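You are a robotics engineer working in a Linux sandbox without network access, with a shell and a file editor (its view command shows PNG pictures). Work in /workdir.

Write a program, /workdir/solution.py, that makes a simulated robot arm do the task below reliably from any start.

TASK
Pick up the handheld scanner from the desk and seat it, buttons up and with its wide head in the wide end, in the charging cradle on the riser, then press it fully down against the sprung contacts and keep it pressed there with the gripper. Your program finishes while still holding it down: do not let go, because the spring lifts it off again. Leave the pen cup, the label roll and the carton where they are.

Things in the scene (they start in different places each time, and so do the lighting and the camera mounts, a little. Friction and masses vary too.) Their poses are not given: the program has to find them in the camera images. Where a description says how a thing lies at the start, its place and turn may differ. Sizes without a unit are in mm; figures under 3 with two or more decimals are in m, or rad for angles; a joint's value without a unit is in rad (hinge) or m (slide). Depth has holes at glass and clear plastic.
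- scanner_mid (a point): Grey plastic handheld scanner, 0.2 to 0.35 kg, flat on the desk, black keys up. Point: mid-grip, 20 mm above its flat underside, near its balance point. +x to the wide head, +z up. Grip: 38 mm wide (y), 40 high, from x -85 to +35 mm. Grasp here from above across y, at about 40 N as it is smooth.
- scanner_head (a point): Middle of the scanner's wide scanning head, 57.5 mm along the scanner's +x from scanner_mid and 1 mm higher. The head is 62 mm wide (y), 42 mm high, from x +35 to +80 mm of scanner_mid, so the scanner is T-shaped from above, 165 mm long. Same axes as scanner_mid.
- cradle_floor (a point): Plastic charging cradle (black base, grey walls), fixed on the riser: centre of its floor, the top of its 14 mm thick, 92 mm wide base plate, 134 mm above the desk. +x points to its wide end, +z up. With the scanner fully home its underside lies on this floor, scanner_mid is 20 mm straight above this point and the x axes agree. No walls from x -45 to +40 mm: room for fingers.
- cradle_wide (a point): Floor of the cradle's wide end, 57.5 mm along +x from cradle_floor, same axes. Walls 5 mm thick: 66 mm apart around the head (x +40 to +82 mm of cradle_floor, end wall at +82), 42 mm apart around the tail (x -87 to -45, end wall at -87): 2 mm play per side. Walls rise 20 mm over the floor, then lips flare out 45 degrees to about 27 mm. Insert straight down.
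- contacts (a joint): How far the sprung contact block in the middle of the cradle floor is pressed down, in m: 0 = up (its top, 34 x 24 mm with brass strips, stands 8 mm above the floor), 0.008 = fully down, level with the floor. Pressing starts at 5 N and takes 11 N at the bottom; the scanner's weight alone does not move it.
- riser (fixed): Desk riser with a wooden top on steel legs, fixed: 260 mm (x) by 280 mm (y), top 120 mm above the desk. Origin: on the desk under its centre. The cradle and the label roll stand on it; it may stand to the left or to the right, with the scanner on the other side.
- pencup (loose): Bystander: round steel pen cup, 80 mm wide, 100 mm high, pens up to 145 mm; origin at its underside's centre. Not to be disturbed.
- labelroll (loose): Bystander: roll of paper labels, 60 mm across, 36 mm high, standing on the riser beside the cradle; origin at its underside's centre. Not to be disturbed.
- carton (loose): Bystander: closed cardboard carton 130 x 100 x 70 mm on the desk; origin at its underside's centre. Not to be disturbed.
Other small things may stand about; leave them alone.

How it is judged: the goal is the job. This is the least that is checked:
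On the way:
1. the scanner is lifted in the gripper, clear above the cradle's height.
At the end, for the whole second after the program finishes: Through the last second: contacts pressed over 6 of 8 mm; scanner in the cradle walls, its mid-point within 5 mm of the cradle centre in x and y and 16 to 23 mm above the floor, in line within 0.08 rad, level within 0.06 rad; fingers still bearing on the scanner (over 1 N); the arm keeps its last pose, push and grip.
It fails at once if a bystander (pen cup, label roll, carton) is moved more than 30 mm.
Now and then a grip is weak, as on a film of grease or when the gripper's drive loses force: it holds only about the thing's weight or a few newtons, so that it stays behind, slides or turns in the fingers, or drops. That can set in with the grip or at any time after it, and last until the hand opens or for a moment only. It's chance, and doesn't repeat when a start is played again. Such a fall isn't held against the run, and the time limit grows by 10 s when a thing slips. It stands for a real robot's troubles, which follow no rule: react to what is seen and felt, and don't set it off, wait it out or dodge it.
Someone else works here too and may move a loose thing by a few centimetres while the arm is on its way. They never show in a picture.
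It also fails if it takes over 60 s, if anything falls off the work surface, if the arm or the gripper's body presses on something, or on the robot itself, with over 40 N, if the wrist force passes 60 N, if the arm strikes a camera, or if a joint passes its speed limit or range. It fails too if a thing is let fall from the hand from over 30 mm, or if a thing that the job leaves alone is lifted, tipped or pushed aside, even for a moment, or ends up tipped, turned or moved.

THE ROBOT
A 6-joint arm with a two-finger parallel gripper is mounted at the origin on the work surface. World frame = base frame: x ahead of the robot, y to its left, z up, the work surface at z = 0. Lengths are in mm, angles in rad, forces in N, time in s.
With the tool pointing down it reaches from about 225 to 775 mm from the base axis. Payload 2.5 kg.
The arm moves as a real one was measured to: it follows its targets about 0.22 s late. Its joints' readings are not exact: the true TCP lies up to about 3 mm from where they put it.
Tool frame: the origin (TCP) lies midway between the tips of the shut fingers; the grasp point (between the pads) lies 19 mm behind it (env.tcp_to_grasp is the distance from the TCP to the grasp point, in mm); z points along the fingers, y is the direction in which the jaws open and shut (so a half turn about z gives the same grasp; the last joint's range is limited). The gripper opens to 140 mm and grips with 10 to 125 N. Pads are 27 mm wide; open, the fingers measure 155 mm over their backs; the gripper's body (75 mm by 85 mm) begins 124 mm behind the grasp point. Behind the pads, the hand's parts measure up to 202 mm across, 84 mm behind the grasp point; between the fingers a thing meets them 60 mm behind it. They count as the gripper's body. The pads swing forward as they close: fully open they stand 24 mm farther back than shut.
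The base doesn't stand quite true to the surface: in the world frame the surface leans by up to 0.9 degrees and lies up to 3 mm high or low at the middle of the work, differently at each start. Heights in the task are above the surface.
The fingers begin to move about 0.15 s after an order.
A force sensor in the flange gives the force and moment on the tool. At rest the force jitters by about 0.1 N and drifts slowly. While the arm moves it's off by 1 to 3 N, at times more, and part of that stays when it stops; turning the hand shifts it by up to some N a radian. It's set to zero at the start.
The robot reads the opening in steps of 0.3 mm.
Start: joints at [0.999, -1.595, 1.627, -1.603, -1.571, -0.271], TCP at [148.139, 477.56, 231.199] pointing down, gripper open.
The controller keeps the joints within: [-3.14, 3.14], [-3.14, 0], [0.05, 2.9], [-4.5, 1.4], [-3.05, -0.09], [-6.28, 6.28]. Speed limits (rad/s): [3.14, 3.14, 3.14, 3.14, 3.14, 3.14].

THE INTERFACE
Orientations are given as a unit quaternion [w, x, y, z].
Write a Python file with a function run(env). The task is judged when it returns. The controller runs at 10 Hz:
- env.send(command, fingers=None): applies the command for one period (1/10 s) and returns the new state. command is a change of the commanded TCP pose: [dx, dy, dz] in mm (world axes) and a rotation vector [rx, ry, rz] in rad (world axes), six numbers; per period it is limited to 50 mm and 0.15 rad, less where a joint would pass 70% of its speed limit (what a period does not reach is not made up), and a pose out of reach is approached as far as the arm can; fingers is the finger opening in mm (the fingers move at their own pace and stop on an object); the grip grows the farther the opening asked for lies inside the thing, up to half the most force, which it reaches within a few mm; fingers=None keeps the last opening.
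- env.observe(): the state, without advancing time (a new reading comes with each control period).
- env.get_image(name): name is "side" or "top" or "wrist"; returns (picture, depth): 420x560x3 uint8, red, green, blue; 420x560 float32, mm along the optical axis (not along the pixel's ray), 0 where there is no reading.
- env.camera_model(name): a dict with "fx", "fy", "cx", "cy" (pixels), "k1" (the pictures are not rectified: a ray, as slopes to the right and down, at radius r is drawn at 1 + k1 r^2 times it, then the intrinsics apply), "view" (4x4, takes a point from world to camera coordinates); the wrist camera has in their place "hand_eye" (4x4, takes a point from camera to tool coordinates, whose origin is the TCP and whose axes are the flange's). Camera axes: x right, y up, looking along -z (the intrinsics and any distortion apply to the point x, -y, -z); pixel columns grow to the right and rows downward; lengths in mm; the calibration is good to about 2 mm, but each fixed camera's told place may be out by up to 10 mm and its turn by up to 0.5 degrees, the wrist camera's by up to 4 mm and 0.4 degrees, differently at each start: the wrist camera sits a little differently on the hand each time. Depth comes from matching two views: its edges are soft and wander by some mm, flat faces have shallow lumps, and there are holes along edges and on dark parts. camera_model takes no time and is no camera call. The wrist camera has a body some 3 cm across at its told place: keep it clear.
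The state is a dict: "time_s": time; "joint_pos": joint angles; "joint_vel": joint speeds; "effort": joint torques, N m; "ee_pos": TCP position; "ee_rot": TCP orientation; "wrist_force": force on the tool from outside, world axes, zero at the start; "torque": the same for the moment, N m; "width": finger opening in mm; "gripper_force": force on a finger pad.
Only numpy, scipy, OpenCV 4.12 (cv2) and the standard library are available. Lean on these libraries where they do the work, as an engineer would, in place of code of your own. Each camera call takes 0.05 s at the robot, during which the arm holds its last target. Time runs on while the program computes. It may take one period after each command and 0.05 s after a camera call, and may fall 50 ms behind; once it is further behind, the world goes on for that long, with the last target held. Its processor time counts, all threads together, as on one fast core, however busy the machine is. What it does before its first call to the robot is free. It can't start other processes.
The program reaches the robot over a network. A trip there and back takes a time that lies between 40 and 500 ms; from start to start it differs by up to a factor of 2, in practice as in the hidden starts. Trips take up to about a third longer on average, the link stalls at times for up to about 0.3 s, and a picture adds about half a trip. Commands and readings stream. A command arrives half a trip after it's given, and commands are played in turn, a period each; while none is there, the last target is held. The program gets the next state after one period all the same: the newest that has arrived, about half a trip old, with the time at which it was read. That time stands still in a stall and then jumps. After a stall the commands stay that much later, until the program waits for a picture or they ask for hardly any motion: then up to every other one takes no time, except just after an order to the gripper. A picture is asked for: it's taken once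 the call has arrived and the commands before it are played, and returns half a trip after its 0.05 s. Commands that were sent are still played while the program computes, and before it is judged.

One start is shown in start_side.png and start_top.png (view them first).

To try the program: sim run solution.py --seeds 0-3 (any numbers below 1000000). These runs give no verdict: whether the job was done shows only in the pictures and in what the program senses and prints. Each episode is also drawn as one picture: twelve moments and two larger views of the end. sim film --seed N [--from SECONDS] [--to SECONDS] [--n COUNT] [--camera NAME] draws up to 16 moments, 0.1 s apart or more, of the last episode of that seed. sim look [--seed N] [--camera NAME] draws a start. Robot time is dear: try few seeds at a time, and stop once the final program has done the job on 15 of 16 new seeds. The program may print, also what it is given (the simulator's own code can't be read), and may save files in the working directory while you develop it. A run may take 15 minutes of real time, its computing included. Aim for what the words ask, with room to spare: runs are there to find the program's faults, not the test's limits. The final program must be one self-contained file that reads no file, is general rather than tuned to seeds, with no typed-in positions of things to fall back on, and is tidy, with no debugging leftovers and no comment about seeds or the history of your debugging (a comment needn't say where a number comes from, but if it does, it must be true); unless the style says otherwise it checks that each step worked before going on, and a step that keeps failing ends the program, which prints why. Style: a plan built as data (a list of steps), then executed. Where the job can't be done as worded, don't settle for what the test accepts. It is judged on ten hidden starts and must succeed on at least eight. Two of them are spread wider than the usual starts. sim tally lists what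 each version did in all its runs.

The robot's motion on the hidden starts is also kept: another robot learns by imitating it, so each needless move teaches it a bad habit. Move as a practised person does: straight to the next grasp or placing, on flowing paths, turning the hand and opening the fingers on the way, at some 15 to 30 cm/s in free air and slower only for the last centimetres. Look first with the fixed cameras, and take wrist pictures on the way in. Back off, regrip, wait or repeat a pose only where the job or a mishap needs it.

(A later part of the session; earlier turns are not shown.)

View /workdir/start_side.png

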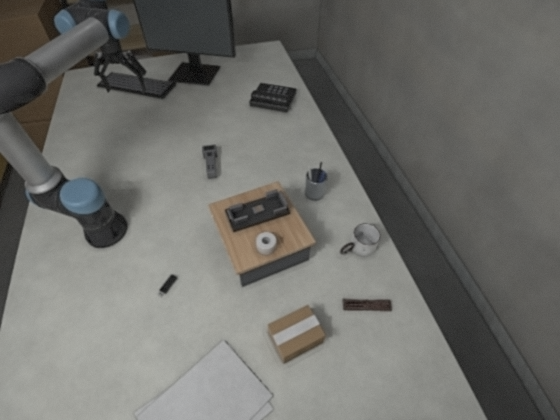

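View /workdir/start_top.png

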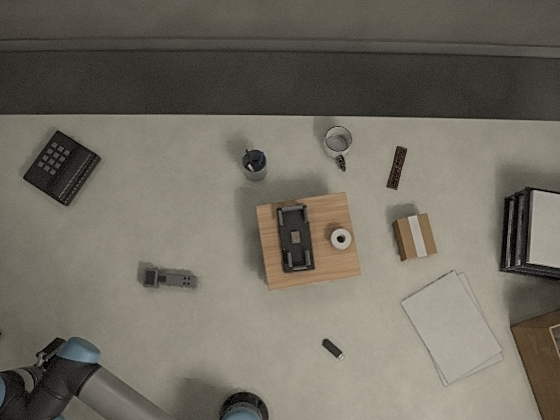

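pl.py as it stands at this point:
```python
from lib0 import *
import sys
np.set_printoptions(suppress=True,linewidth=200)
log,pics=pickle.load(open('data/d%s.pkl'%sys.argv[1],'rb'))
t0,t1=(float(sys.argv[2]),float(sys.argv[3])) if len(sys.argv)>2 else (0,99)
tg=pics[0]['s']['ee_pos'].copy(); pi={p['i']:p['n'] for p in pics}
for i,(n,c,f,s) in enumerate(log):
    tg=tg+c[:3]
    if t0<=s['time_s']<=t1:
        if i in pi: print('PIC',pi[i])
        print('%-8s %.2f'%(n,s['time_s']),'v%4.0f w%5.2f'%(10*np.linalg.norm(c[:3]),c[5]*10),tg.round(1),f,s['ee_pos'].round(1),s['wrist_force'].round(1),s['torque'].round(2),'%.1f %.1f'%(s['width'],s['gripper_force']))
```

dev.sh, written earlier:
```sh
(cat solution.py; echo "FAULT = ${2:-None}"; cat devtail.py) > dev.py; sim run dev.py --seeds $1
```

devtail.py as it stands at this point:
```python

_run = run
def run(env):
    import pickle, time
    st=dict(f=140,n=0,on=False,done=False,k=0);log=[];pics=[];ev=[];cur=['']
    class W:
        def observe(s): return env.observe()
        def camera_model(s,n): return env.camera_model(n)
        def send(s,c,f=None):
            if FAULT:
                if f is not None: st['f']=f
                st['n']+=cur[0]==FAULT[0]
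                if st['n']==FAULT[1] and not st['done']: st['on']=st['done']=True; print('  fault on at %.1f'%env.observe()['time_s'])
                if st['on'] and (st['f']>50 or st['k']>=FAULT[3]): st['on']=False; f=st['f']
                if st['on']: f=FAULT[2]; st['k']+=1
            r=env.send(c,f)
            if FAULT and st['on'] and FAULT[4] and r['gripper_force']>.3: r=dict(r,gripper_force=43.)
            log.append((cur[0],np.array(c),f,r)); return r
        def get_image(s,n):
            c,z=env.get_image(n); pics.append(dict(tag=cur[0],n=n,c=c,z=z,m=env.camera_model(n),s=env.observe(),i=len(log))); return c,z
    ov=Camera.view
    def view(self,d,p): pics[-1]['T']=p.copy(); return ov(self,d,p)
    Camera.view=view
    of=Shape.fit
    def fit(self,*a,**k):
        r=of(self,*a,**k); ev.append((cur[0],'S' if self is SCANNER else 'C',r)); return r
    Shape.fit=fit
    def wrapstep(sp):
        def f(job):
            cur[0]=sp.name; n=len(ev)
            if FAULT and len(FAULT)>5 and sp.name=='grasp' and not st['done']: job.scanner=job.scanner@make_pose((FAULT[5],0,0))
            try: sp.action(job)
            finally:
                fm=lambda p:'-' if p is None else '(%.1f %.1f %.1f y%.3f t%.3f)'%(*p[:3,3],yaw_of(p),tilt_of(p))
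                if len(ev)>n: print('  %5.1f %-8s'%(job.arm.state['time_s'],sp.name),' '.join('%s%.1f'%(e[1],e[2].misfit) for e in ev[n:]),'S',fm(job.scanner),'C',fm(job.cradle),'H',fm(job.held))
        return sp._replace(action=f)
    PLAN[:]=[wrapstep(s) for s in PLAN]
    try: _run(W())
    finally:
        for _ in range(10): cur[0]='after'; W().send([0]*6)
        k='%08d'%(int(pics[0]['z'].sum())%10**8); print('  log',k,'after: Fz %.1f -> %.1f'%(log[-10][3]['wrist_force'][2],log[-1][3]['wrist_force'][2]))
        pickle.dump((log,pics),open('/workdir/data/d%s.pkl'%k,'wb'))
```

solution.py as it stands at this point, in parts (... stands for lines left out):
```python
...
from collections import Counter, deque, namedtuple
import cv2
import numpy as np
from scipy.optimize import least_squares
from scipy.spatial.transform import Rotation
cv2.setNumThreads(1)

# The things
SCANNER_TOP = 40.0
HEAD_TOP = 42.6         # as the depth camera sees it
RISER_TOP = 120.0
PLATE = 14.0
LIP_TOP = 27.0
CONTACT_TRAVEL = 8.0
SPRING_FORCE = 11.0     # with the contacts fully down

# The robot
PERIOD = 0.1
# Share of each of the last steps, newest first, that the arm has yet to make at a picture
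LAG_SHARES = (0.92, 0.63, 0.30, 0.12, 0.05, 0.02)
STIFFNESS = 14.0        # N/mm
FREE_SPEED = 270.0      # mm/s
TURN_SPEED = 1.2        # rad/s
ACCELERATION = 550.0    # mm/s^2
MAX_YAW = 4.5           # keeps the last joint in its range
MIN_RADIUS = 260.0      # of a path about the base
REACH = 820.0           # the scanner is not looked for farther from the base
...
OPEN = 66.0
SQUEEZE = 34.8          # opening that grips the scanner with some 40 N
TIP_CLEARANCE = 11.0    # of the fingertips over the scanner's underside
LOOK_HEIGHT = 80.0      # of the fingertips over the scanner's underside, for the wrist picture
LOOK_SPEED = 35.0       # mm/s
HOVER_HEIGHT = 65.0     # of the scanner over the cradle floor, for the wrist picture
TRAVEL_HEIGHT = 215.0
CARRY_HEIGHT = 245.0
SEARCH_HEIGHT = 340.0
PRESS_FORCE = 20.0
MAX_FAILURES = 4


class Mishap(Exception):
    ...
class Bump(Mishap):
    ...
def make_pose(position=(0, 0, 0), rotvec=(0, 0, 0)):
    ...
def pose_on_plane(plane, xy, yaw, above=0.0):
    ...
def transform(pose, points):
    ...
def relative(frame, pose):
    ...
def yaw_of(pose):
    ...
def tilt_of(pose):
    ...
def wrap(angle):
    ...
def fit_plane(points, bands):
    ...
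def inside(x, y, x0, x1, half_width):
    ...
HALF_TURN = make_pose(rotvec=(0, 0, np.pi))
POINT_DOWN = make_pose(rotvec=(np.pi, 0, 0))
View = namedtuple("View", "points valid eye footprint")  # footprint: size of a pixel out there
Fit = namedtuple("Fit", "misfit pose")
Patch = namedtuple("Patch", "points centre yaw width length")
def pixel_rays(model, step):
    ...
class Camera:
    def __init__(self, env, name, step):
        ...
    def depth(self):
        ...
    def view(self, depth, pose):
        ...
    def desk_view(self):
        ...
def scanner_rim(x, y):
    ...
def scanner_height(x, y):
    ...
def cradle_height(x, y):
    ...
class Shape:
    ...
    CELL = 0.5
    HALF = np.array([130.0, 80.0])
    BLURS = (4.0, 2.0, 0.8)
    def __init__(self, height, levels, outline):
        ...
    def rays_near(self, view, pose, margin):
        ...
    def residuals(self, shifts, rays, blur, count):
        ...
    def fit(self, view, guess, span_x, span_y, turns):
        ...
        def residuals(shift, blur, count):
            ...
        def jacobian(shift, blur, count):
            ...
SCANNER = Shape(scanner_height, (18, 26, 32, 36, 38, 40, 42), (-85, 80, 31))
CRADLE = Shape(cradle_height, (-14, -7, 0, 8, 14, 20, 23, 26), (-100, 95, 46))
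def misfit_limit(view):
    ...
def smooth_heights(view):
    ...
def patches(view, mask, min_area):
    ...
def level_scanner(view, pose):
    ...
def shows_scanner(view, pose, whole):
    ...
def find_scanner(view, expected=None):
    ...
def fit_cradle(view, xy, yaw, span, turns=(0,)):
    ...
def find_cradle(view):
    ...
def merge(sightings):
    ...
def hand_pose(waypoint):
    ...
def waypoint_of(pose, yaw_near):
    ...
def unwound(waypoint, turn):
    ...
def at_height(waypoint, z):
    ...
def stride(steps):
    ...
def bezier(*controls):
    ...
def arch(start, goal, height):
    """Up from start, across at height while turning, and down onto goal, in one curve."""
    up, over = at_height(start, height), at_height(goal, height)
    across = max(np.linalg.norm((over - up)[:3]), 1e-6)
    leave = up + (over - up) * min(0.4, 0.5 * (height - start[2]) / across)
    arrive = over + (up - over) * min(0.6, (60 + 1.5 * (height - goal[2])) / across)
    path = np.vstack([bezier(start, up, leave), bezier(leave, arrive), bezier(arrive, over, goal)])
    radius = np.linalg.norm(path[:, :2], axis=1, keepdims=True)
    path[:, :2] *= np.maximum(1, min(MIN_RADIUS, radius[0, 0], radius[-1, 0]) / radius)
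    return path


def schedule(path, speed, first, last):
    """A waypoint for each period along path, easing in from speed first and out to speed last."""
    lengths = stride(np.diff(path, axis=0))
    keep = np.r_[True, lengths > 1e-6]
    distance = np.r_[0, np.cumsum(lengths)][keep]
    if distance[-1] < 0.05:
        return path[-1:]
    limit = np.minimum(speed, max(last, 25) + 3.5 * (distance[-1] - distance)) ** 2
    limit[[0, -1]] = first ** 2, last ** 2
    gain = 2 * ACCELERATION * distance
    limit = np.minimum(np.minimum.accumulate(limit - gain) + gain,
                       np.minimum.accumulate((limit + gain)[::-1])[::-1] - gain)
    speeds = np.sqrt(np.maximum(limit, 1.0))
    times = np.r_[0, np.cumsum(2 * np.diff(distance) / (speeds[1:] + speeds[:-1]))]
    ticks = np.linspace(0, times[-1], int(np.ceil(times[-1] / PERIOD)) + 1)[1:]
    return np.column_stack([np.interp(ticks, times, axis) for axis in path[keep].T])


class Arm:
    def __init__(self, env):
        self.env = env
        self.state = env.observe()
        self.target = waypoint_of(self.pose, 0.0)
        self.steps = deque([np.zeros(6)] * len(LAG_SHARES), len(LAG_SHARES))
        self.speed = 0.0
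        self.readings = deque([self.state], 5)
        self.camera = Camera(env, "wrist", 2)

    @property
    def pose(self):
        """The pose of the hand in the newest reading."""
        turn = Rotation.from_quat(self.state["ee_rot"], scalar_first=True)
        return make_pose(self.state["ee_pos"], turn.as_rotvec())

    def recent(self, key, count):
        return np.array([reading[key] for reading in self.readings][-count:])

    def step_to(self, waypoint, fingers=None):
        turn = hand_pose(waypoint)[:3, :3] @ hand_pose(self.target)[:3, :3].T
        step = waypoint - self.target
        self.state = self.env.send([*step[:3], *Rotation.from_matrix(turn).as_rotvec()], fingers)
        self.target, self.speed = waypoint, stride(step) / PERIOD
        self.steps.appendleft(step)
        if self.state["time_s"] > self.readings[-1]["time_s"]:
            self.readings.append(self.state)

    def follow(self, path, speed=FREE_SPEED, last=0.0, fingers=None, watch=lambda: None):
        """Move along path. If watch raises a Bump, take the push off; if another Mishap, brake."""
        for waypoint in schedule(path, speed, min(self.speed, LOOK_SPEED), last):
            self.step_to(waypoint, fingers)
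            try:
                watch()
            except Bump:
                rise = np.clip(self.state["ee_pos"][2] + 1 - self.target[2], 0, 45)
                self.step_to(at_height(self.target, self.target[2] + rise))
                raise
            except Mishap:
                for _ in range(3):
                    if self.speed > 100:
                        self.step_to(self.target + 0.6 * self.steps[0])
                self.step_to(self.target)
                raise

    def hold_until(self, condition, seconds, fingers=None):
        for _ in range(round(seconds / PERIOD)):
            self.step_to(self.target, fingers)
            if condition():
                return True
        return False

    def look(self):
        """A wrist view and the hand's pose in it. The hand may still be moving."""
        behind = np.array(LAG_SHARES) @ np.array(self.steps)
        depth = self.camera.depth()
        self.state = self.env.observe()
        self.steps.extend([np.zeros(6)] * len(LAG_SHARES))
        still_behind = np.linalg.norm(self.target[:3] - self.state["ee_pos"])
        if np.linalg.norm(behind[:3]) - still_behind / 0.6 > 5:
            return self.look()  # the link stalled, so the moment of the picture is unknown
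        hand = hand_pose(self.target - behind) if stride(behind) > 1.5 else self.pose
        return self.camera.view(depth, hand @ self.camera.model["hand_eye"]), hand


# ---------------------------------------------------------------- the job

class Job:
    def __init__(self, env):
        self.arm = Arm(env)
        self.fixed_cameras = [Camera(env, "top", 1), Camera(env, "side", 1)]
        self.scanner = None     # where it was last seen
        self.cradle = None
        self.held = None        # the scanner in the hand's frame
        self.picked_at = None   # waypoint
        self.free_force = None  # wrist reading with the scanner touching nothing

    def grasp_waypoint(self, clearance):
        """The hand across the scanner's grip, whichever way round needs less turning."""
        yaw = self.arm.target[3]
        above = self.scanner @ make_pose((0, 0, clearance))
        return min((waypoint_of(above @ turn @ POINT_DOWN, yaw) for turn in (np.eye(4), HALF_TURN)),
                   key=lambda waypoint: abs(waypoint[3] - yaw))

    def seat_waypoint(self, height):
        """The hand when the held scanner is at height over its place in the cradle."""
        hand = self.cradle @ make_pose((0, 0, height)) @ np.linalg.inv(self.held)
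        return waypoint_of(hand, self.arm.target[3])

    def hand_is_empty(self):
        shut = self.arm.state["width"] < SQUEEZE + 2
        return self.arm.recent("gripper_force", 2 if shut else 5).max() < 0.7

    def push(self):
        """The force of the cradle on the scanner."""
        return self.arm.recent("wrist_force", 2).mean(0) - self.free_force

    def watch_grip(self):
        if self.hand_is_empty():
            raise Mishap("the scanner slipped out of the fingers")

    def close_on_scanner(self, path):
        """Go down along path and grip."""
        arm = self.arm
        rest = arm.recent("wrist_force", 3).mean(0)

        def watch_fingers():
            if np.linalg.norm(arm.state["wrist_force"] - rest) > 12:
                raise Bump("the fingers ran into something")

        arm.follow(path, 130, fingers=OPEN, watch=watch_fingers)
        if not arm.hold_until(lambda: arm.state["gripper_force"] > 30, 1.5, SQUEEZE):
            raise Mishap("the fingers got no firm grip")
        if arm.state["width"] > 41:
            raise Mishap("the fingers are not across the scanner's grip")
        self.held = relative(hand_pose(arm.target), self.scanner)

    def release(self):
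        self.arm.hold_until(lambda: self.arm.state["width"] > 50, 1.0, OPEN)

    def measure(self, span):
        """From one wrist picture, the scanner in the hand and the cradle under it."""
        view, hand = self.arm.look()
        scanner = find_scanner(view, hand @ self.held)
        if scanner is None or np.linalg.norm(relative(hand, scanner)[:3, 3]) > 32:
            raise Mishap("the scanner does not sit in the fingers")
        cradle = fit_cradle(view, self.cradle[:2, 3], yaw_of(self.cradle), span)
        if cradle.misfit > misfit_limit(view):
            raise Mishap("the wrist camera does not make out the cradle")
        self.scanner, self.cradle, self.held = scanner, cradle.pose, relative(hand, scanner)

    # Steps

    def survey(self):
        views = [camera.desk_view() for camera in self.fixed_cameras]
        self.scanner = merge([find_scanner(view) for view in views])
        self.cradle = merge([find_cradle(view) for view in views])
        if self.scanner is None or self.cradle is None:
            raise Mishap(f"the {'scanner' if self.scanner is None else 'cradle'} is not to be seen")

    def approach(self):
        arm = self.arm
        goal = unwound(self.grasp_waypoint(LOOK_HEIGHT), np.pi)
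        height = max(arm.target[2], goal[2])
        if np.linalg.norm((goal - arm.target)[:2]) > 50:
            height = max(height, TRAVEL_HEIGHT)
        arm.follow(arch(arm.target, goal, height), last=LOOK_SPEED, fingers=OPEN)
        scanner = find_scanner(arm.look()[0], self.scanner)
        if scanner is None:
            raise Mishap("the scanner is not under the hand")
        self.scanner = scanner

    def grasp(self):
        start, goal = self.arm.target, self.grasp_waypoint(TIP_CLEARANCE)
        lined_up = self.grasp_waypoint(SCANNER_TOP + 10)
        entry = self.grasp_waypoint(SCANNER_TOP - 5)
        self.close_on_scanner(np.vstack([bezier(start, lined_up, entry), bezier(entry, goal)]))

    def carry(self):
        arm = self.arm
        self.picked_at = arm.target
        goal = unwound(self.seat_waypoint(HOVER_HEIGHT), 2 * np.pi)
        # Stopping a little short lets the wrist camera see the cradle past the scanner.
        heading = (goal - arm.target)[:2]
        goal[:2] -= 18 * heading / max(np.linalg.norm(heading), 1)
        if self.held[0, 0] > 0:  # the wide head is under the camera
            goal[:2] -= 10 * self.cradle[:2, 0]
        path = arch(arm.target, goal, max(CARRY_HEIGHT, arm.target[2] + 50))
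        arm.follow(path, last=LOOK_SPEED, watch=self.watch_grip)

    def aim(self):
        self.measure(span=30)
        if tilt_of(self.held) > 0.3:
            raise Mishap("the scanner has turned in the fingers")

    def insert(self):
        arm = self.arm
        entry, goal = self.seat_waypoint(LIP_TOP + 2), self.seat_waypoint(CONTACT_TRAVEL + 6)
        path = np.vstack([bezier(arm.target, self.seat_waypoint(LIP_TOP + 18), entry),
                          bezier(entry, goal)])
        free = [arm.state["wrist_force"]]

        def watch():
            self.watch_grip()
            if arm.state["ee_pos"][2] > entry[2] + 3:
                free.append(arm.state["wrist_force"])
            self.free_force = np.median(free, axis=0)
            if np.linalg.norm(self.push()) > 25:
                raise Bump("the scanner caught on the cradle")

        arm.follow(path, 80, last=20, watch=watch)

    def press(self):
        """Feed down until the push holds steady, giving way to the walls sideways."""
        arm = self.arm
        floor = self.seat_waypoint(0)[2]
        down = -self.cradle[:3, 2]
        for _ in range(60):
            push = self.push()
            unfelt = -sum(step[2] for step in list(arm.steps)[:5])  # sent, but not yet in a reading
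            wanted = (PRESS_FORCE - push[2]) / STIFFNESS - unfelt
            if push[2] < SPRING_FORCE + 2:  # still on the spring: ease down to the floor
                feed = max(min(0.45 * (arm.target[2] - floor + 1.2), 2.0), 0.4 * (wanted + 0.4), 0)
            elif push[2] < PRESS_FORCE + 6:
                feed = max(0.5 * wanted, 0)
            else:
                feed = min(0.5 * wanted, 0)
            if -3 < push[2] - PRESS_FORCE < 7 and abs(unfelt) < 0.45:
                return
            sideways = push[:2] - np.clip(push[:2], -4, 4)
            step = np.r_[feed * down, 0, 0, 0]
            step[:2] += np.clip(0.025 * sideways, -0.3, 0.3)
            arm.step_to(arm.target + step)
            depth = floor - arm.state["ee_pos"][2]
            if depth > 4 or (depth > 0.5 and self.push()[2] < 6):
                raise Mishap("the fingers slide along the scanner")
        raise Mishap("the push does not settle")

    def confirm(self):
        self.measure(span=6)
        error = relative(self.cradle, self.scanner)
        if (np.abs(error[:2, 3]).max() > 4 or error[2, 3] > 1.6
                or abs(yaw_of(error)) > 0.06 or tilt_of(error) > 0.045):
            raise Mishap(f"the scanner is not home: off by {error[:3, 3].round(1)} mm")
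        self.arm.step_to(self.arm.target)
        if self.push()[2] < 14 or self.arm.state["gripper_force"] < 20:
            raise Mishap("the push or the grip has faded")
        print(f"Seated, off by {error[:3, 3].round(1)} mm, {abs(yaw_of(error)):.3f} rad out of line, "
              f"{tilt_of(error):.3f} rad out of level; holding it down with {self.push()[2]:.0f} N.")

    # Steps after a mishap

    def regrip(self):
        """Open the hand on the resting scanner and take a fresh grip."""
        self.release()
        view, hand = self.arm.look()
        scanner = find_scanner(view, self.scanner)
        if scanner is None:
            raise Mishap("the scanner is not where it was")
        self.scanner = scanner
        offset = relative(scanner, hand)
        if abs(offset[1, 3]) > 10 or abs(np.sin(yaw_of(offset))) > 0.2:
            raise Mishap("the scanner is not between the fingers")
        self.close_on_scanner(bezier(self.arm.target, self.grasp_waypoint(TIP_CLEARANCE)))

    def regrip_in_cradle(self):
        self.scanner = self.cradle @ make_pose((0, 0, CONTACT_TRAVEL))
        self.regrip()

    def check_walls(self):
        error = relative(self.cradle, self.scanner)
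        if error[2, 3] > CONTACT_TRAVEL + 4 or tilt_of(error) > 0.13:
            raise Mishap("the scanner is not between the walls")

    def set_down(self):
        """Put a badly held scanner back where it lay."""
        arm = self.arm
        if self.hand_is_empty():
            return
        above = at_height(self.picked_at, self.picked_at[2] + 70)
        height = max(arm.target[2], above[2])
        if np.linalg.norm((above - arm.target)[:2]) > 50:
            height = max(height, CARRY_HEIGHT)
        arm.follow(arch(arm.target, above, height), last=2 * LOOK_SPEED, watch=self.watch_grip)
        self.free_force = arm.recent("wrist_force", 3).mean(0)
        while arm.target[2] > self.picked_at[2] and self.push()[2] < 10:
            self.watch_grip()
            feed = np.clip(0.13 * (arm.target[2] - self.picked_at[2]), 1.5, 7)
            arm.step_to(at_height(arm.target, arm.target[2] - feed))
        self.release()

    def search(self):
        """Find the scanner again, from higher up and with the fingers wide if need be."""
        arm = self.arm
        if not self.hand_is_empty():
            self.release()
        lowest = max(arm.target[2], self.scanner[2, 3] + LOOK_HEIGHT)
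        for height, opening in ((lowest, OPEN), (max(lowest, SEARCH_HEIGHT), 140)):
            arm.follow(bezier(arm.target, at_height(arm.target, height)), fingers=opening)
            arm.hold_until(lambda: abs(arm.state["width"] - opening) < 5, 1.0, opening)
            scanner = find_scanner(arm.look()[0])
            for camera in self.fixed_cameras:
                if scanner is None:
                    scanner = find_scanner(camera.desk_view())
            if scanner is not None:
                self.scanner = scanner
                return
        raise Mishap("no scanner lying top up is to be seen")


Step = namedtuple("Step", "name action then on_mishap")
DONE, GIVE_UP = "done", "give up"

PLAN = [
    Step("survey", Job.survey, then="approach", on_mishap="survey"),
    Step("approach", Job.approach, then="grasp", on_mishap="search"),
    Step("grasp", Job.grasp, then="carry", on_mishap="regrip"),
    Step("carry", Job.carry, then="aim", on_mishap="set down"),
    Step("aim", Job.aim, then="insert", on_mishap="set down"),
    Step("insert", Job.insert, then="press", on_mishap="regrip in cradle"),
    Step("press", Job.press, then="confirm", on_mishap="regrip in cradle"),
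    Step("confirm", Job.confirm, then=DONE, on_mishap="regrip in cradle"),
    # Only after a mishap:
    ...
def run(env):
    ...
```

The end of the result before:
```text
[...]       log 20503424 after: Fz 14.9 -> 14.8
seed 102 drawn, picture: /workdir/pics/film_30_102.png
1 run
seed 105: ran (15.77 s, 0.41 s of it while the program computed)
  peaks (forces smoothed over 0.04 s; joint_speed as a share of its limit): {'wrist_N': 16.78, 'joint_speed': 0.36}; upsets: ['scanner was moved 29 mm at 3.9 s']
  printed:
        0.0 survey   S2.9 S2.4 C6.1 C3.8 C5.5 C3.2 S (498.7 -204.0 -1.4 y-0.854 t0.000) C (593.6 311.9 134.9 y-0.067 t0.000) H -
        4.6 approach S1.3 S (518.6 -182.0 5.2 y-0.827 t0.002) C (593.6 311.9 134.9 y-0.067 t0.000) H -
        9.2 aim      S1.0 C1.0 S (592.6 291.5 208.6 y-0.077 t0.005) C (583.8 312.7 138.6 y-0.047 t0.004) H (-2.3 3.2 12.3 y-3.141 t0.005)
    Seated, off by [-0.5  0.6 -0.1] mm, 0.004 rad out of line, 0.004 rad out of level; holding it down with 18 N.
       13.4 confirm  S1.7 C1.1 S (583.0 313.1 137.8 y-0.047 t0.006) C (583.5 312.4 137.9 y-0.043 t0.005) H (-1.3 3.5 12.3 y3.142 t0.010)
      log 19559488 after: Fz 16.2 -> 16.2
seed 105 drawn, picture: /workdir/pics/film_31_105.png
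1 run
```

```bash
cd /workdir; python3 pl.py 20503424 4.5 7.2; python3 pl.py 20503424 9.6 14.2; python3 pl.py 19559488 10.4 13.5
```

View /workdir/pics/part_1_105.png

```text
approach 4.52 v  83 w-0.01 [ 564.6 -216.1   89.6] 66.0 [ 553.8 -196.9  146.2] [ 1.4 -0.2 -0.4] [-0.1  -0.06 -0.01] 65.9 0.0
approach 4.60 v  59 w-0.00 [ 564.8 -216.3   83.7] 66.0 [ 558.1 -204.5  131.6] [-0.1  0.  -0.6] [-0.09 -0.05  0.  ] 65.9 0.0
approach 4.72 v  42 w-0.00 [ 564.8 -216.4   79.4] 66.0 [ 561.9 -211.2  112.7] [ 0.7 -0.5 -0.4] [-0.05 -0.04  0.  ] 65.9 0.0
PIC wrist
grasp    5.11 v  59 w 0.03 [ 561.6 -215.    74.6] 66.0 [ 564.6 -216.1   82.6] [ 0.1  0.8 -0.2] [-0.01 -0.02 -0.  ] 65.9 0.0
grasp    5.24 v 109 w 0.04 [ 555.9 -212.6   65.6] 66.0 [ 564.7 -216.2   80.4] [0.8 0.4 0. ] [-0.01 -0.01 -0.  ] 65.9 0.0
grasp    5.36 v 125 w 0.05 [ 549.7 -210.1   55. ] 66.0 [ 564.4 -216.1   79.1] [1.  0.7 0.6] [-0.02 -0.04 -0.  ] 65.9 0.0
grasp    5.45 v 125 w 0.04 [ 544.2 -207.8   43.9] 66.0 [ 562.6 -215.4   76.1] [0.6 0.5 1. ] [-0.03 -0.05 -0.  ] 65.9 0.0
grasp    5.56 v 125 w 0.03 [ 540.4 -206.2   32.2] 66.0 [ 558.5 -213.8   69.5] [0.3 1.  0.8] [-0.01 -0.04  0.  ] 65.9 0.0
grasp    5.65 v 102 w 0.00 [ 539.9 -205.9   22. ] 66.0 [ 554.1 -211.9   61.8] [0.4 0.2 1. ] [-0.02 -0.02 -0.  ] 65.9 0.0
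grasp    5.76 v  73 w 0.00 [ 539.9 -205.8   14.7] 66.0 [ 548.6 -209.7   51. ] [0.3 0.9 0.5] [-0.01 -0.01  0.  ] 65.9 0.0
grasp    5.86 v  52 w 0.00 [ 540.  -205.8    9.4] 66.0 [ 544.4 -207.9   40.3] [-0.3  0.9  0.6] [-0.01  0.03 -0.  ] 65.9 0.0
grasp    5.95 v  37 w 0.00 [ 540.  -205.8    5.7] 66.0 [ 542.1 -206.9   30.8] [ 0.4  0.5 -0.1] [-0.01  0.02  0.01] 65.9 0.0
grasp    6.06 v  21 w 0.00 [ 540.  -205.8    3.6] 66.0 [ 540.8 -206.3   21.6] [ 0.9  0.8 -0.1] [-0.01  0.01  0.  ] 65.9 0.0
grasp    6.14 v   0 w 0.00 [ 540.  -205.8    3.6] 34.8 [ 540.4 -206.    16.1] [ 0.4  0.5 -0.5] [-0.02  0.01 -0.  ] 65.9 0.0
grasp    6.23 v   0 w 0.00 [ 540.  -205.8    3.6] 34.8 [ 540.1 -205.9   11.2] [-0.1  0.4  0.3] [-0.03  0.    0.  ] 65.9 0.0
grasp    6.34 v   0 w 0.00 [ 540.  -205.8    3.6] 34.8 [ 540.  -205.8    7.1] [ 0.2  0.4 -0.2] [-0.02 -0.    0.01] 65.9 0.0
grasp    6.41 v   0 w 0.00 [ 540.  -205.8    3.6] 34.8 [ 540.  -205.7    5.6] [ 0.4  0.3 -0.3] [-0.02 -0.01 -0.01] 63.6 0.0
grasp    6.48 v   0 w 0.00 [ 540.  -205.8    3.6] 34.8 [ 540.  -205.7    4.7] [0.4 0.2 0.3] [-0.02 -0.01 -0.  ] 45.6 0.0
grasp    6.48 v   0 w 0.00 [ 540.  -205.8    3.6] 34.8 [ 540.  -205.7    4.7] [0.4 0.2 0.3] [-0.02 -0.01 -0.  ] 45.6 0.0
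grasp    6.76 v   0 w 0.00 [ 540.  -205.8    3.6] 34.8 [ 540.3 -206.     4.5] [-2.8  1.5 13.2] [0.76 1.11 0.01] 36.6 46.4
carry    6.83 v  41 w-0.00 [ 540.  -205.7    7.7] None [ 540.4 -206.     4.5] [-3.   1.6 13.4] [0.78 1.13 0.01] 36.6 46.4
carry    6.96 v  71 w-0.00 [ 540.  -205.7   14.8] None [ 540.4 -206.     4.5] [-2.9  1.6 13.6] [0.79 1.16 0.02] 36.6 46.5
carry    7.06 v 136 w-0.00 [ 539.9 -205.4   28.4] None [ 540.4 -206.     4.5] [-2.8  1.6 13.5] [0.79 1.14 0.01] 36.6 46.5
carry    7.16 v 192 w-0.01 [ 539.6 -204.7   47.6] None [ 540.1 -205.8    4.7] [ 0.1  0.4 -2.6] [-0.04 -0.01  0.01] 36.6 45.8
PIC wrist
insert   10.42 v  54 w 0.03 [399.2 172.  206. ] None [398.5 169.  210.2] [ 0.2  0.6 -2.8] [ 0.01 -0.03 -0.  ] 36.6 45.9
insert   10.48 v  72 w 0.03 [399.9 175.9 199.9] None [398.5 169.  210.2] [ 0.4  0.4 -2.6] [ 0.   -0.03  0.  ] 36.6 45.9
insert   10.62 v  72 w 0.03 [400.6 179.3 193.5] None [398.6 169.5 209.6] [ 0.2  0.4 -2.3] [-0.03 -0.03  0.  ] 36.6 45.9
insert   10.72 v  72 w 0.03 [401.2 182.3 187. ] None [398.9 170.9 207.5] [ 0.4 -0.2 -2.4] [-0.03 -0.02 -0.  ] 36.6 45.9
insert   10.79 v  72 w 0.02 [401.7 184.7 180.2] None [399.3 172.7 204.6] [ 0.8 -0.2 -2.8] [-0.02 -0.02 -0.  ] 36.6 45.9
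insert   10.91 v  72 w 0.01 [401.9 186.  173.1] None [400.  176.2 198.6] [ 0.4  0.1 -1.8] [-0.   -0.03  0.  ] 36.6 45.9
insert   11.00 v  67 w 0.00 [402.  186.2 166.3] None [400.5 178.9 193.4] [ 0.4  0.9 -2.4] [ 0.01 -0.02 -0.01] 36.6 45.9
insert   11.12 v  50 w 0.00 [402.  186.3 161.3] None [401.1 182.1 186.3] [ 0.5  0.7 -2.3] [-0.   -0.03 -0.01] 36.6 45.9
insert   11.22 v  36 w 0.00 [402.  186.3 157.7] None [401.5 183.9 180.5] [ 0.4  0.9 -2.3] [ 0.01 -0.03  0.  ] 36.6 45.9
insert   11.30 v  26 w 0.00 [402.  186.3 155.1] None [401.7 185.  174.9] [ 0.2  0.7 -2.3] [-0.   -0.03  0.  ] 36.6 45.9
press    11.42 v  20 w 0.00 [402.  186.3 153.1] None [401.8 185.8 167.8] [ 0.4  0.4 -2.5] [-0.02 -0.03  0.  ] 36.6 45.9
press    11.52 v  20 w 0.00 [402.  186.3 151.1] None [401.8 186.1 162.8] [ 0.7  0.9 -3. ] [-0.01 -0.03  0.02] 36.6 45.9
press    11.59 v  20 w 0.00 [402.  186.3 149.1] None [401.8 186.2 159.7] [ 0.5  1.1 -2.9] [-0.02 -0.03  0.  ] 36.6 45.9
press    11.72 v  20 w 0.00 [402.  186.3 147.1] None [401.9 186.2 155.7] [ 0.2  0.2 -2.4] [-0.02 -0.01 -0.  ] 36.6 45.9
press    11.73 v  20 w 0.00 [402.1 186.3 145.1] None [401.9 186.2 155.5] [ 0.4  0.6 -2.2] [-0.01 -0.02  0.  ] 36.6 45.9
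press    11.73 v  20 w 0.00 [402.1 186.4 143.1] None [401.9 186.2 155.5] [ 0.4  0.6 -2.2] [-0.01 -0.02  0.  ] 36.6 45.9
press    12.03 v  14 w 0.00 [402.1 186.4 141.6] None [402.  186.3 149.3] [-0.9  0.3  2.7] [-0.05  0.41  0.01] 36.6 46.3
press    12.12 v   8 w 0.00 [402.1 186.4 140.8] None [402.1 186.3 148.2] [-1.3  0.   3.8] [-0.06  0.5   0.01] 36.6 46.4
press    12.21 v   4 w 0.00 [402.1 186.4 140.4] None [402.1 186.4 147. ] [-1.1 -0.2  4.7] [-0.06  0.58  0.01] 36.6 46.5
press    12.30 v   2 w 0.00 [402.1 186.4 140.2] None [402.1 186.4 145.6] [-1.5  0.3  5.9] [-0.07  0.7   0.01] 36.6 46.6
press    12.39 v   1 w 0.00 [402.1 186.4 140. ] None [402.1 186.4 144.1] [-2.1 -0.2  6.9] [-0.08  0.8   0.01] 36.6 46.7
press    12.52 v   1 w 0.00 [402.1 186.4 140. ] None [402.2 186.4 142.5] [-2.5  0.2  7.7] [-0.1   0.92  0.01] 36.6 46.8
press    12.62 v   0 w 0.00 [402.1 186.4 139.9] None [402.5 186.4 142. ] [-5.6 -0.3 20.1] [-0.2   1.95  0.04] 36.6 48.1
press    12.71 v   0 w 0.00 [402.1 186.4 139.9] None [402.7 186.5 141.9] [-7.  -0.8 26. ] [-0.26  2.48  0.03] 36.6 48.6
press    12.82 v   1 w 0.00 [402.  186.4 139.9] None [402.9 186.5 141.9] [-8.2 -0.9 30.5] [-0.33  2.9   0.04] 36.6 49.1
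press    12.91 v   5 w 0.00 [401.9 186.4 140.4] None [402.9 186.6 141.9] [-8.7 -1.  32.3] [-0.36  3.08  0.04] 36.6 49.3
press    13.02 v   3 w 0.00 [401.8 186.4 140.7] None [403.  186.6 141.9] [-9.  -0.9 33.3] [-0.37  3.16  0.03] 36.6 49.4
press    13.12 v   2 w 0.00 [401.6 186.4 140.9] None [403.  186.6 141.9] [-8.3 -0.7 32.5] [-0.35  2.95  0.03] 36.6 49.3
press    13.21 v   1 w 0.00 [401.5 186.4 141. ] None [402.9 186.6 141.9] [-5.6 -0.3 27.4] [-0.21  2.08  0.04] 36.6 48.9
press    13.30 v   1 w 0.00 [401.4 186.4 141. ] None [402.9 186.6 142. ] [-2.3  0.1 22. ] [-0.03  1.04  0.04] 36.6 48.3
press    13.42 v   0 w 0.00 [401.4 186.4 141. ] None [402.8 186.5 142. ] [ 1.1  0.9 16.4] [ 0.14 -0.05  0.02] 36.6 47.7
press    13.49 v   2 w 0.00 [401.4 186.4 140.7] None [402.8 186.6 142. ] [ 2.5  1.1 14.2] [ 0.22 -0.58  0.  ] 36.6 47.5
PIC wrist
confirm  13.97 v   0 w 0.00 [401.4 186.4 140.7] None [402.7 186.5 142. ] [ 3.6  1.2 14.6] [ 0.22 -0.82 -0.01] 36.6 47.5
after    14.07 v   0 w 0.00 [401.4 186.4 140.7] None [402.7 186.5 142. ] [ 3.1  1.  14.9] [ 0.21 -0.8  -0.01] 36.6 47.5
after    14.19 v   0 w 0.00 [401.4 186.4 140.7] None [402.7 186.5 142.1] [ 3.3  1.1 14.7] [ 0.2  -0.79 -0.01] 36.6 47.5
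press    10.43 v  20 w 0.00 [581.5 309.6 159. ] None [581.5 309.5 167.6] [-2.4 -2.8 -1.9] [ 0.04 -0.35  0.17] 36.3 41.7
press    10.60 v  20 w 0.00 [581.5 309.6 157. ] None [581.5 309.5 163.3] [-2.5 -3.  -1.7] [ 0.06 -0.49  0.18] 36.3 41.7
press    10.70 v  20 w 0.00 [581.5 309.6 155. ] None [581.5 309.5 161.7] [-2.9 -2.7 -1.8] [ 0.04 -0.43  0.17] 36.3 41.7
press    10.79 v  20 w 0.00 [581.4 309.6 153. ] None [581.5 309.5 160.2] [-2.1 -3.2 -1.9] [ 0.05 -0.41  0.17] 36.3 41.7
press    10.90 v  14 w 0.00 [581.4 309.6 151.5] None [581.5 309.5 158.2] [-3.2 -3.2  1.4] [-0.05 -0.28  0.16] 36.3 42.1
press    11.00 v   8 w 0.00 [581.4 309.6 150.7] None [581.5 309.5 156.7] [-4.7 -3.7  4. ] [-0.29  0.39  0.19] 36.3 42.2
press    11.10 v   4 w 0.00 [581.4 309.6 150.3] None [581.5 309.5 154.9] [-5.3 -4.   5.5] [-0.34  0.54  0.2 ] 36.3 42.4
press    11.12 v   2 w 0.00 [581.4 309.6 150.1] None [581.5 309.5 154.5] [-5.3 -4.1  5.4] [-0.36  0.58  0.2 ] 36.3 42.4
press    11.12 v   1 w 0.00 [581.4 309.6 149.9] None [581.5 309.5 154.5] [-5.3 -4.1  5.4] [-0.36  0.58  0.2 ] 36.3 42.4
press    11.38 v   1 w 0.00 [581.4 309.6 149.8] None [581.5 309.5 151.6] [-5.9 -4.3  7.8] [-0.48  0.87  0.18] 36.3 42.6
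press    11.50 v   0 w 0.00 [581.4 309.6 149.8] None [581.5 309.5 151.2] [-6.3 -4.5  8.3] [-0.52  0.94  0.19] 36.3 42.6
press    11.60 v   1 w 0.00 [581.4 309.6 149.7] None [581.5 309.5 150.9] [-6.1 -4.5  8.6] [-0.54  0.99  0.18] 36.3 42.6
press    11.68 v   2 w 0.00 [581.4 309.6 149.5] None [581.5 309.5 150.7] [-6.4 -4.6  8.6] [-0.53  0.99  0.18] 36.3 42.6
press    11.72 v   2 w 0.00 [581.4 309.6 149.3] None [581.5 309.5 150.7] [-6.3 -4.6  8.8] [-0.54  1.01  0.18] 36.3 42.6
press    11.89 v   2 w 0.00 [581.4 309.6 149.1] None [581.5 309.5 150.4] [-6.4 -4.4  8.5] [-0.57  1.02  0.18] 36.3 42.7
press    11.99 v   1 w 0.00 [581.4 309.6 149. ] None [581.5 309.5 150.3] [-6.4 -4.3  8.7] [-0.58  1.05  0.17] 36.3 42.7
press    12.10 v   1 w 0.00 [581.4 309.6 148.9] None [581.5 309.5 150.2] [-6.9 -4.4 10.5] [-0.68  1.29  0.16] 36.3 42.8
press    12.19 v   1 w 0.00 [581.4 309.6 148.8] None [581.5 309.5 150.1] [-7.7 -4.5 12.1] [-0.77  1.51  0.16] 36.3 43.0
press    12.30 v   0 w 0.00 [581.4 309.6 148.8] None [581.5 309.5 150.1] [-8.2 -4.7 13.4] [-0.85  1.7   0.16] 36.3 43.1
press    12.40 v   0 w 0.00 [581.4 309.6 148.8] None [581.6 309.5 150.1] [-8.5 -5.  14. ] [-0.9   1.81  0.15] 36.3 43.2
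press    12.47 v   0 w 0.00 [581.4 309.6 148.8] None [581.6 309.5 150.1] [-8.6 -4.9 14.3] [-0.93  1.86  0.15] 36.3 43.2
press    12.47 v   1 w 0.00 [581.3 309.6 148.8] None [581.6 309.5 150.1] [-8.6 -4.9 14.3] [-0.93  1.86  0.15] 36.3 43.2
press    12.70 v   1 w 0.00 [581.3 309.6 148.7] None [581.6 309.5 150.1] [-8.4 -4.9 14.7] [-0.93  1.82  0.14] 36.3 43.2
press    12.80 v   1 w 0.00 [581.3 309.6 148.6] None [581.6 309.5 150.1] [-8.2 -4.9 14.7] [-0.93  1.81  0.16] 36.3 43.2
press    12.90 v   0 w 0.00 [581.3 309.6 148.6] None [581.5 309.5 150. ] [-8.4 -4.9 15.3] [-0.96  1.81  0.15] 36.3 43.3
press    13.00 v   0 w 0.00 [581.2 309.6 148.6] None [581.6 309.5 150.1] [-8.4 -5.  15.6] [-0.97  1.8   0.15] 36.3 43.3
PIC wrist
confirm  13.36 v   0 w 0.00 [581.2 309.6 148.6] None [581.5 309.5 150. ] [-7.9 -4.8 16.1] [-0.97  1.69  0.15] 36.3 43.4
after    13.45 v   0 w 0.00 [581.2 309.6 148.6] None [581.5 309.5 150.1] [-7.8 -5.  16.2] [-0.96  1.68  0.15] 36.3 43.4
```

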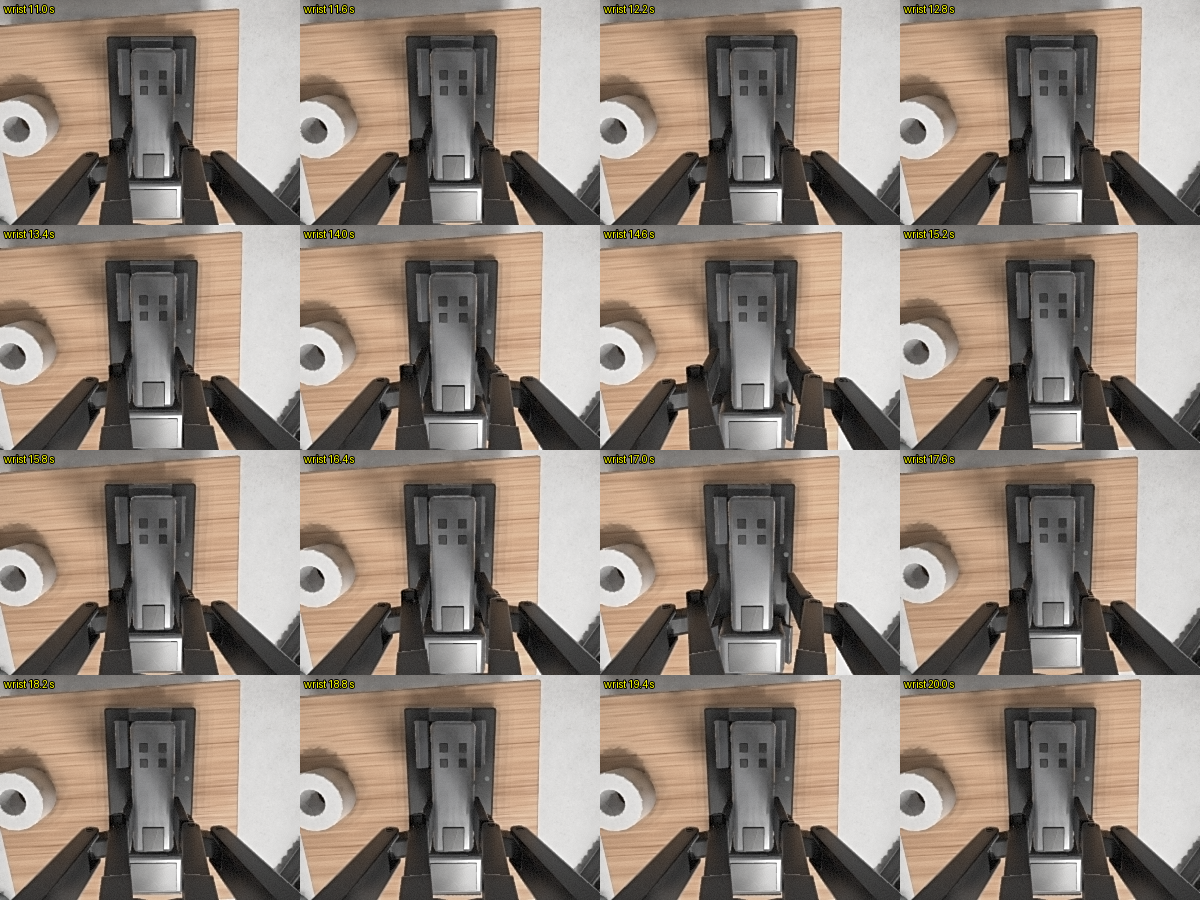

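```bash
cd /workdir; python3 - <<'E'
s=open('solution.py').read()
def rep(a,b):
    global s
    assert s.count(a)==1,a
    s=s.replace(a,b)
a=s.index('    def press(self)'); b=s.index('    def confirm')
s=s[:a]+'''    def press(self):
        """Feed down until the push holds steady. The spring's feel corrects the floor's height."""
        arm = self.arm
        floor = seen = self.seat_waypoint(0)[2]
        down = -self.cradle[:3, 2]
        for _ in range(70):
            z, push = arm.state["ee_pos"][2], self.push(1)
            if push[2] < 2.5:  # not on the contacts yet, so the floor is a full travel lower
                floor = np.clip(z + 1 - CONTACT_TRAVEL, seen - 5, floor)
            if z < floor - 4.5 or (z < floor - 0.5 and push[2] < 6):
                raise Mishap("the fingers slide along the scanner")
            unfelt = -sum(step[2] for step in list(arm.steps)[:5])  # sent, but not yet in a reading
            if -3 < push[2] - PRESS_FORCE < 7 and abs(unfelt) < 0.45:
                return
            wanted = (PRESS_FORCE - push[2]) / STIFFNESS - unfelt
            if push[2] < SPRING_FORCE + 2:
                felt = z - (SPRING_FORCE - push[2]) / SPRING_RATE if push[2] > 4 else floor
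                gap = arm.target[2] - np.clip(felt, floor, floor + 1.5)
                feed = max(min(0.45 * (gap + 1.1), 2.0), 0.4 * (wanted + 0.5), 0)
            elif push[2] < PRESS_FORCE + 7:
                feed = max(0.5 * wanted, 0)
            else:
                feed = min(0.4 * wanted, 0)
            step = np.r_[feed * down, 0, 0, 0]
            if z > floor + 2:  # give way to the walls
                step[:2] += np.clip(0.025 * (push[:2] - np.clip(push[:2], -4, 4)), -0.3, 0.3)
            arm.step_to(arm.target + step)
        raise Mishap("the push does not settle")

'''+s[b:]
rep('''    def push(self):
        """The force of the cradle on the scanner."""
        return self.arm.recent("wrist_force", 2).mean(0) - self.free_force''','''    def push(self, readings=2):
        """The force on the held scanner from what it touches."""
        return self.arm.recent("wrist_force", readings).mean(0) - self.free_force''')
rep("# with the contacts fully down\n","# with the contacts fully down\nSPRING_RATE = 0.75      # N/mm\n")
rep('''        cradle = fit_cradle(view, self.cradle[:2, 3], yaw_of(self.cradle), span)
        if cradle.misfit > misfit_limit(view):
            raise Mishap("the wrist camera does not make out the cradle")
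        self.scanner, self.cradle, self.held = scanner, cradle.pose, relative(hand, scanner)
''','''        self.scanner, self.held = scanner, relative(hand, scanner)
        self.locate_cradle(view, span)
''')
rep('''    def measure(self, span):''','''    def locate_cradle(self, view, span):
        fit = fit_cradle(view, self.cradle[:2, 3], yaw_of(self.cradle), span)
        if fit.misfit > misfit_limit(view):
            raise Mishap("the wrist camera does not make out the cradle")
        self.cradle = fit.pose

    def measure(self, span):''')
rep('''        self.close_on_scanner(bezier(self.arm.target, self.grasp_waypoint(TIP_CLEARANCE)))

    def regrip_in_cradle(self):
        self.scanner = self.cradle @ make_pose((0, 0, CONTACT_TRAVEL))
        self.regrip()
''','''        self.close_on_scanner(bezier(self.arm.target, self.grasp_waypoint(TIP_CLEARANCE)))
        return view

    def regrip_in_cradle(self):
        self.scanner = self.cradle @ make_pose((0, 0, CONTACT_TRAVEL))
        self.locate_cradle(self.regrip(), span=6)
''')
rep("take a fresh grip.","take a fresh grip; returns the view used.")
open('solution.py','w').write(s)
s=open('devtail.py').read()
s=s.replace("            try: sp.action(job)","            if FAULT and FAULT[0]=='offset' and sp.name=='insert' and not st['done']: st['done']=True; job.cradle=job.cradle@make_pose(FAULT[4],(0,0,FAULT[2]))\n            try: sp.action(job)")
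open('devtail.py','w').write(s)
E
bash dev.sh 105 "('offset',9,0.0,0,(0,3,5))"; bash dev.sh 102 "('offset',9,0.02,0,(3.5,0,-1))"; bash dev.sh 15 "('press',8,38.3,999,True)"
```

```text
seed 105: ran (16.48 s, 0.41 s of it while the program computed)
  peaks (forces smoothed over 0.04 s; joint_speed as a share of its limit): {'wrist_N': 18.88, 'joint_speed': 0.35}; upsets: ['scanner was moved 29 mm at 3.9 s']
  printed:
        0.0 survey   S2.9 S2.4 C6.1 C3.8 C5.5 C3.2 S (498.7 -204.0 -1.4 y-0.854 t0.000) C (593.6 311.9 134.9 y-0.067 t0.000) H -
        4.6 approach S1.3 S (518.8 -182.2 5.2 y-0.828 t0.002) C (593.6 311.9 134.9 y-0.067 t0.000) H -
        9.2 aim      S1.0 C1.0 S (592.5 291.8 208.6 y-0.073 t0.010) C (583.8 312.6 138.6 y-0.047 t0.004) H (-2.1 3.5 12.3 y3.139 t0.010)
    Seated, off by [-0.2  1.8  0. ] mm, 0.002 rad out of line, 0.003 rad out of level; holding it down with 17 N.
       14.1 confirm  S1.7 C1.1 S (583.3 314.2 137.9 y-0.048 t0.005) C (583.4 312.4 137.8 y-0.046 t0.005) H (-1.3 3.3 12.3 y3.139 t0.012)
      log 19559488 after: Fz 15.3 -> 15.6
seed 105 drawn, picture: /workdir/pics/film_32_105.png
1 run
seed 102: stopped at 12.01 s: the force at the wrist passed 60 N (12.01 s, 0.32 s of it while the program computed)
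  peaks (forces smoothed over 0.04 s; joint_speed as a share of its limit): {'wrist_N': 60.3, 'joint_speed': 0.27}; upsets: ['scanner was moved 26 mm at 4.0 s']
  printed:
        0.0 survey   S2.8 S2.7 C6.1 C4.0 C5.3 C3.1 S (564.8 -216.3 -0.6 y0.334 t0.000) C (402.6 185.3 134.4 y-0.071 t0.000) H -
        5.0 approach S1.5 S (540.1 -205.7 -7.3 y0.350 t0.006) C (402.6 185.3 134.4 y-0.071 t0.000) H -
       10.3 aim      S1.5 C1.3 S (398.4 168.9 199.1 y-0.071 t0.004) C (402.0 186.3 129.8 y-0.054 t0.006) H (-0.1 0.1 11.3 y0.000 t0.004)
seed 102 drawn, picture: /workdir/pics/film_33_102.png
1 run
seed 15: ran (18.63 s, 0.39 s of it while the program computed)
  peaks (forces smoothed over 0.04 s; joint_speed as a share of its limit): {'wrist_N': 18.71, 'joint_speed': 0.27}
  printed:
        0.0 survey   S3.1 S2.4 C6.0 C3.9 C5.4 C3.4 S (482.9 -176.7 -0.8 y-1.693 t0.000) C (618.3 168.8 134.2 y-0.265 t0.000) H -
        4.6 approach S1.5 S (484.3 -177.3 -1.5 y-1.684 t0.006) C (618.3 168.8 134.2 y-0.265 t0.000) H -
        9.0 aim      S0.8 C1.1 S (609.7 143.1 208.7 y-0.288 t0.004) C (620.2 164.5 137.1 y-0.260 t0.014) H (-1.0 -3.3 11.8 y-3.141 t0.004)
      fault on at 10.7
    11.5 s, press: the fingers slide along the scanner.
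       13.3 regrip in cradle S1.1 C1.7 S (620.3 164.4 145.1 y-0.259 t0.014) C (619.2 164.0 136.8 y-0.263 t0.014) H (0.0 0.0 11.0 y3.142 t0.000)
    Seated, off by [ 0.9 -1.7  0.4] mm, 0.006 rad out of line, 0.015 rad out of level; holding it down with 18 N.
       16.2 confirm  S1.4 C1.4 S (619.8 162.3 137.1 y-0.252 t0.028) C (619.4 164.2 136.6 y-0.258 t0.014) H (0.1 -3.1 10.8 y3.135 t0.013)
      log 25210240 after: Fz 16.4 -> 16.4
seed 15 drawn, picture: /workdir/pics/film_34_15.png
1 run
```

```bash
cd /workdir; python3 - <<'E'
s=open('solution.py').read()
def rep(a,b):
    global s
    assert s.count(a)==1,a
    s=s.replace(a,b)
a=s.index('    def insert(self)'); b=s.index('    def confirm')
s=s[:a]+'''    def lower(self):
        """Line up over the cradle on the way down to its lips."""
        arm = self.arm
        entry, goal = self.seat_waypoint(LIP_TOP + 3), self.seat_waypoint(LIP_TOP - 2)
        path = np.vstack([bezier(arm.target, self.seat_waypoint(LIP_TOP + 18), entry),
                          bezier(entry, goal)])
        forces = [arm.state["wrist_force"]]

        def watch():
            self.watch_grip()
            forces.append(arm.state["wrist_force"])
            self.free_force = np.median(forces, axis=0)
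            if np.linalg.norm(self.push()) > 12:
                raise Bump("the scanner ran into the cradle")

        arm.follow(path, 90, last=20, watch=watch)

    def press(self):
        """Feed in past the lips and down until the push holds steady."""
        arm = self.arm
        floor = seen = self.seat_waypoint(0)[2]
        lips_met = 0
        for _ in range(90):
            self.watch_grip()
            z, push = arm.state["ee_pos"][2], self.push(1)[2]
            if push > 5 and z > seen + CONTACT_TRAVEL + 5:
                lips_met += 1
                self.ease_off_lip()
                if lips_met > 3:
                    raise Mishap("the scanner keeps catching on the cradle")
                continue
            if push < 2.5:  # not on the contacts yet, so the floor is a full travel lower
                floor = np.clip(z + 1 - CONTACT_TRAVEL, seen - 5, floor)
            if z < floor - 4.5 or (z < floor - 0.5 and push < 6):
                raise Mishap("the fingers slide along the scanner")
            unfelt = -sum(step[2] for step in list(arm.steps)[:5])  # sent, but not yet in a reading
            if -3 < push - PRESS_FORCE < 7 and abs(unfelt) < 0.45:
                return
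            wanted = (PRESS_FORCE - push) / STIFFNESS - unfelt
            if arm.target[2] > seen + WALL_TOP - 2.5:  # slowly enough to feel a lip in time
                feed = 1.0
            elif push < SPRING_FORCE + 2:  # the spring's force tells how far the floor is
                felt = z - (SPRING_FORCE - push) / SPRING_RATE if push > 4 else floor
                gap = arm.target[2] - np.clip(felt, floor, floor + 1.5)
                feed = max(min(0.45 * (gap + 1.1), 2.0), 0.4 * (wanted + 0.5), 0)
            elif push < PRESS_FORCE + 7:
                feed = max(0.5 * wanted, 0)
            else:
                feed = min(0.4 * wanted, 0)
            arm.step_to(arm.target - np.r_[feed * self.cradle[:3, 2], 0, 0, 0])
        raise Mishap("the push does not settle")

'''+s[b:]
rep('''    def release(self):''','''    def ease_off_lip(self):
        """Take the push off a lip and move over the way it pushed the scanner."""
        arm = self.arm
        sideways = self.push(1)[:2]
        arm.unload()
        for _ in range(4):
            sideways = sideways + self.push(1)[:2]
            arm.step_to(arm.target)
        shift = 1.8 * sideways / max(np.linalg.norm(sideways), 3.0)
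        self.cradle[:2, 3] += shift
        arm.step_to(arm.target + np.r_[shift, 0, 0, 0, 0])
        arm.hold_until(lambda: self.push()[2] < 3, 0.5)
        print(f"{arm.state['time_s']:.1f} s, press: met a lip, moved over by {shift.round(1)} mm.")

    def release(self):''')
rep('''                rise = np.clip(self.state["ee_pos"][2] + 1 - self.target[2], 0, 45)
                self.step_to(at_height(self.target, self.target[2] + rise))
''','''                self.unload()
''')
rep('''    def hold_until(self''','''    def unload(self):
        """Take back the way down that was ordered beyond the newest reading."""
        rise = np.clip(self.state["ee_pos"][2] + 1 - self.target[2], 0, 45)
        self.step_to(at_height(self.target, self.target[2] + rise))

    def hold_until(self''')
rep("LIP_TOP = 27.0\n","WALL_TOP = 20.0\nLIP_TOP = 27.0\n")
rep("CARRY_HEIGHT = 245.0","CARRY_HEIGHT = 255.0")
rep("(60 + 1.5 * (height - goal[2]))","(20 + 1.7 * (height - goal[2]))")
rep('then="insert"','then="lower"'); rep('Step("insert", Job.insert,','Step("lower", Job.lower,')
open('solution.py','w').write(s)
s=open('devtail.py').read()
s=s.replace("sp.name=='insert'","sp.name=='lower'")
open('devtail.py','w').write(s)
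E
bash dev.sh 102 "('offset',9,0.02,0,(3.5,0,-1))"; bash dev.sh 16 "('offset',9,0.0,0,(-5,-3.5,0))"
```

```text
seed 102: stopped at 15.03 s: the force at the wrist passed 60 N (15.03 s, 0.33 s of it while the program computed)
  peaks (forces smoothed over 0.04 s; joint_speed as a share of its limit): {'wrist_N': 61.03, 'joint_speed': 0.26}; upsets: ['scanner was moved 26 mm at 4.0 s']
  printed:
        0.0 survey   S2.8 S2.7 C6.1 C4.0 C5.3 C3.1 S (564.8 -216.3 -0.6 y0.334 t0.000) C (402.6 185.3 134.4 y-0.071 t0.000) H -
        5.0 approach S1.6 S (540.1 -205.5 -7.4 y0.357 t0.006) C (402.6 185.3 134.4 y-0.071 t0.000) H -
       10.0 aim      S1.3 C1.2 S (399.6 165.6 210.2 y-0.065 t0.003) C (402.1 186.3 130.4 y-0.054 t0.007) H (-0.4 -0.1 11.3 y-0.001 t0.003)
    12.3 s, press: met a lip, moved over by [-1.8  0.1] mm.
    13.9 s, press: met a lip, moved over by [-1.8  0. ] mm.
seed 102 drawn, picture: /workdir/pics/film_35_102.png
1 run
seed 16: ran (21.35 s, 0.4 s of it while the program computed)
  peaks (forces smoothed over 0.04 s; joint_speed as a share of its limit): {'wrist_N': 17.89, 'joint_speed': 0.51}; upsets: ['scanner was moved 20 mm at 2.8 s']
  printed:
        0.0 survey   S2.7 S2.4 C6.3 C3.9 C5.5 C2.7 S (581.5 219.9 0.7 y-2.057 t0.000) C (612.5 -196.9 133.9 y-0.153 t0.000) H -
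        4.0 approach S1.2 S (605.2 224.0 2.2 y-2.074 t0.008) C (612.5 -196.9 133.9 y-0.153 t0.000) H -
        8.6 aim      S1.0 C1.0 S (613.6 -175.4 209.4 y-0.177 t0.004) C (617.0 -189.0 139.2 y-0.154 t0.007) H (-1.6 -0.2 11.9 y-3.136 t0.004)
    10.8 s, press: met a lip, moved over by [1.8 0.1] mm.
    12.3 s, press: met a lip, moved over by [1.7 0.7] mm.
    13.7 s, press: met a lip, moved over by [1.8 0.2] mm.
    15.2 s, press: met a lip, moved over by [ 1.8 -0.1] mm.
    15.2 s, press: the scanner keeps catching on the cradle.
       16.9 regrip in cradle S1.6 C1.4 S (616.3 -190.1 147.4 y-0.158 t0.040) C (616.4 -189.3 138.7 y-0.160 t0.006) H (0.0 0.0 11.0 y3.142 t0.000)
    Seated, off by [ 1.8 -0.8  0.2] mm, 0.006 rad out of line, 0.002 rad out of level; holding it down with 18 N.
       18.9 confirm  S1.6 C1.2 S (618.0 -190.2 138.9 y-0.150 t0.004) C (616.3 -189.2 138.7 y-0.156 t0.006) H (-1.2 0.2 12.2 y3.133 t0.039)
      log 33101184 after: Fz 16.7 -> 16.8
seed 16 drawn, picture: /workdir/pics/film_36_16.png
1 run
```

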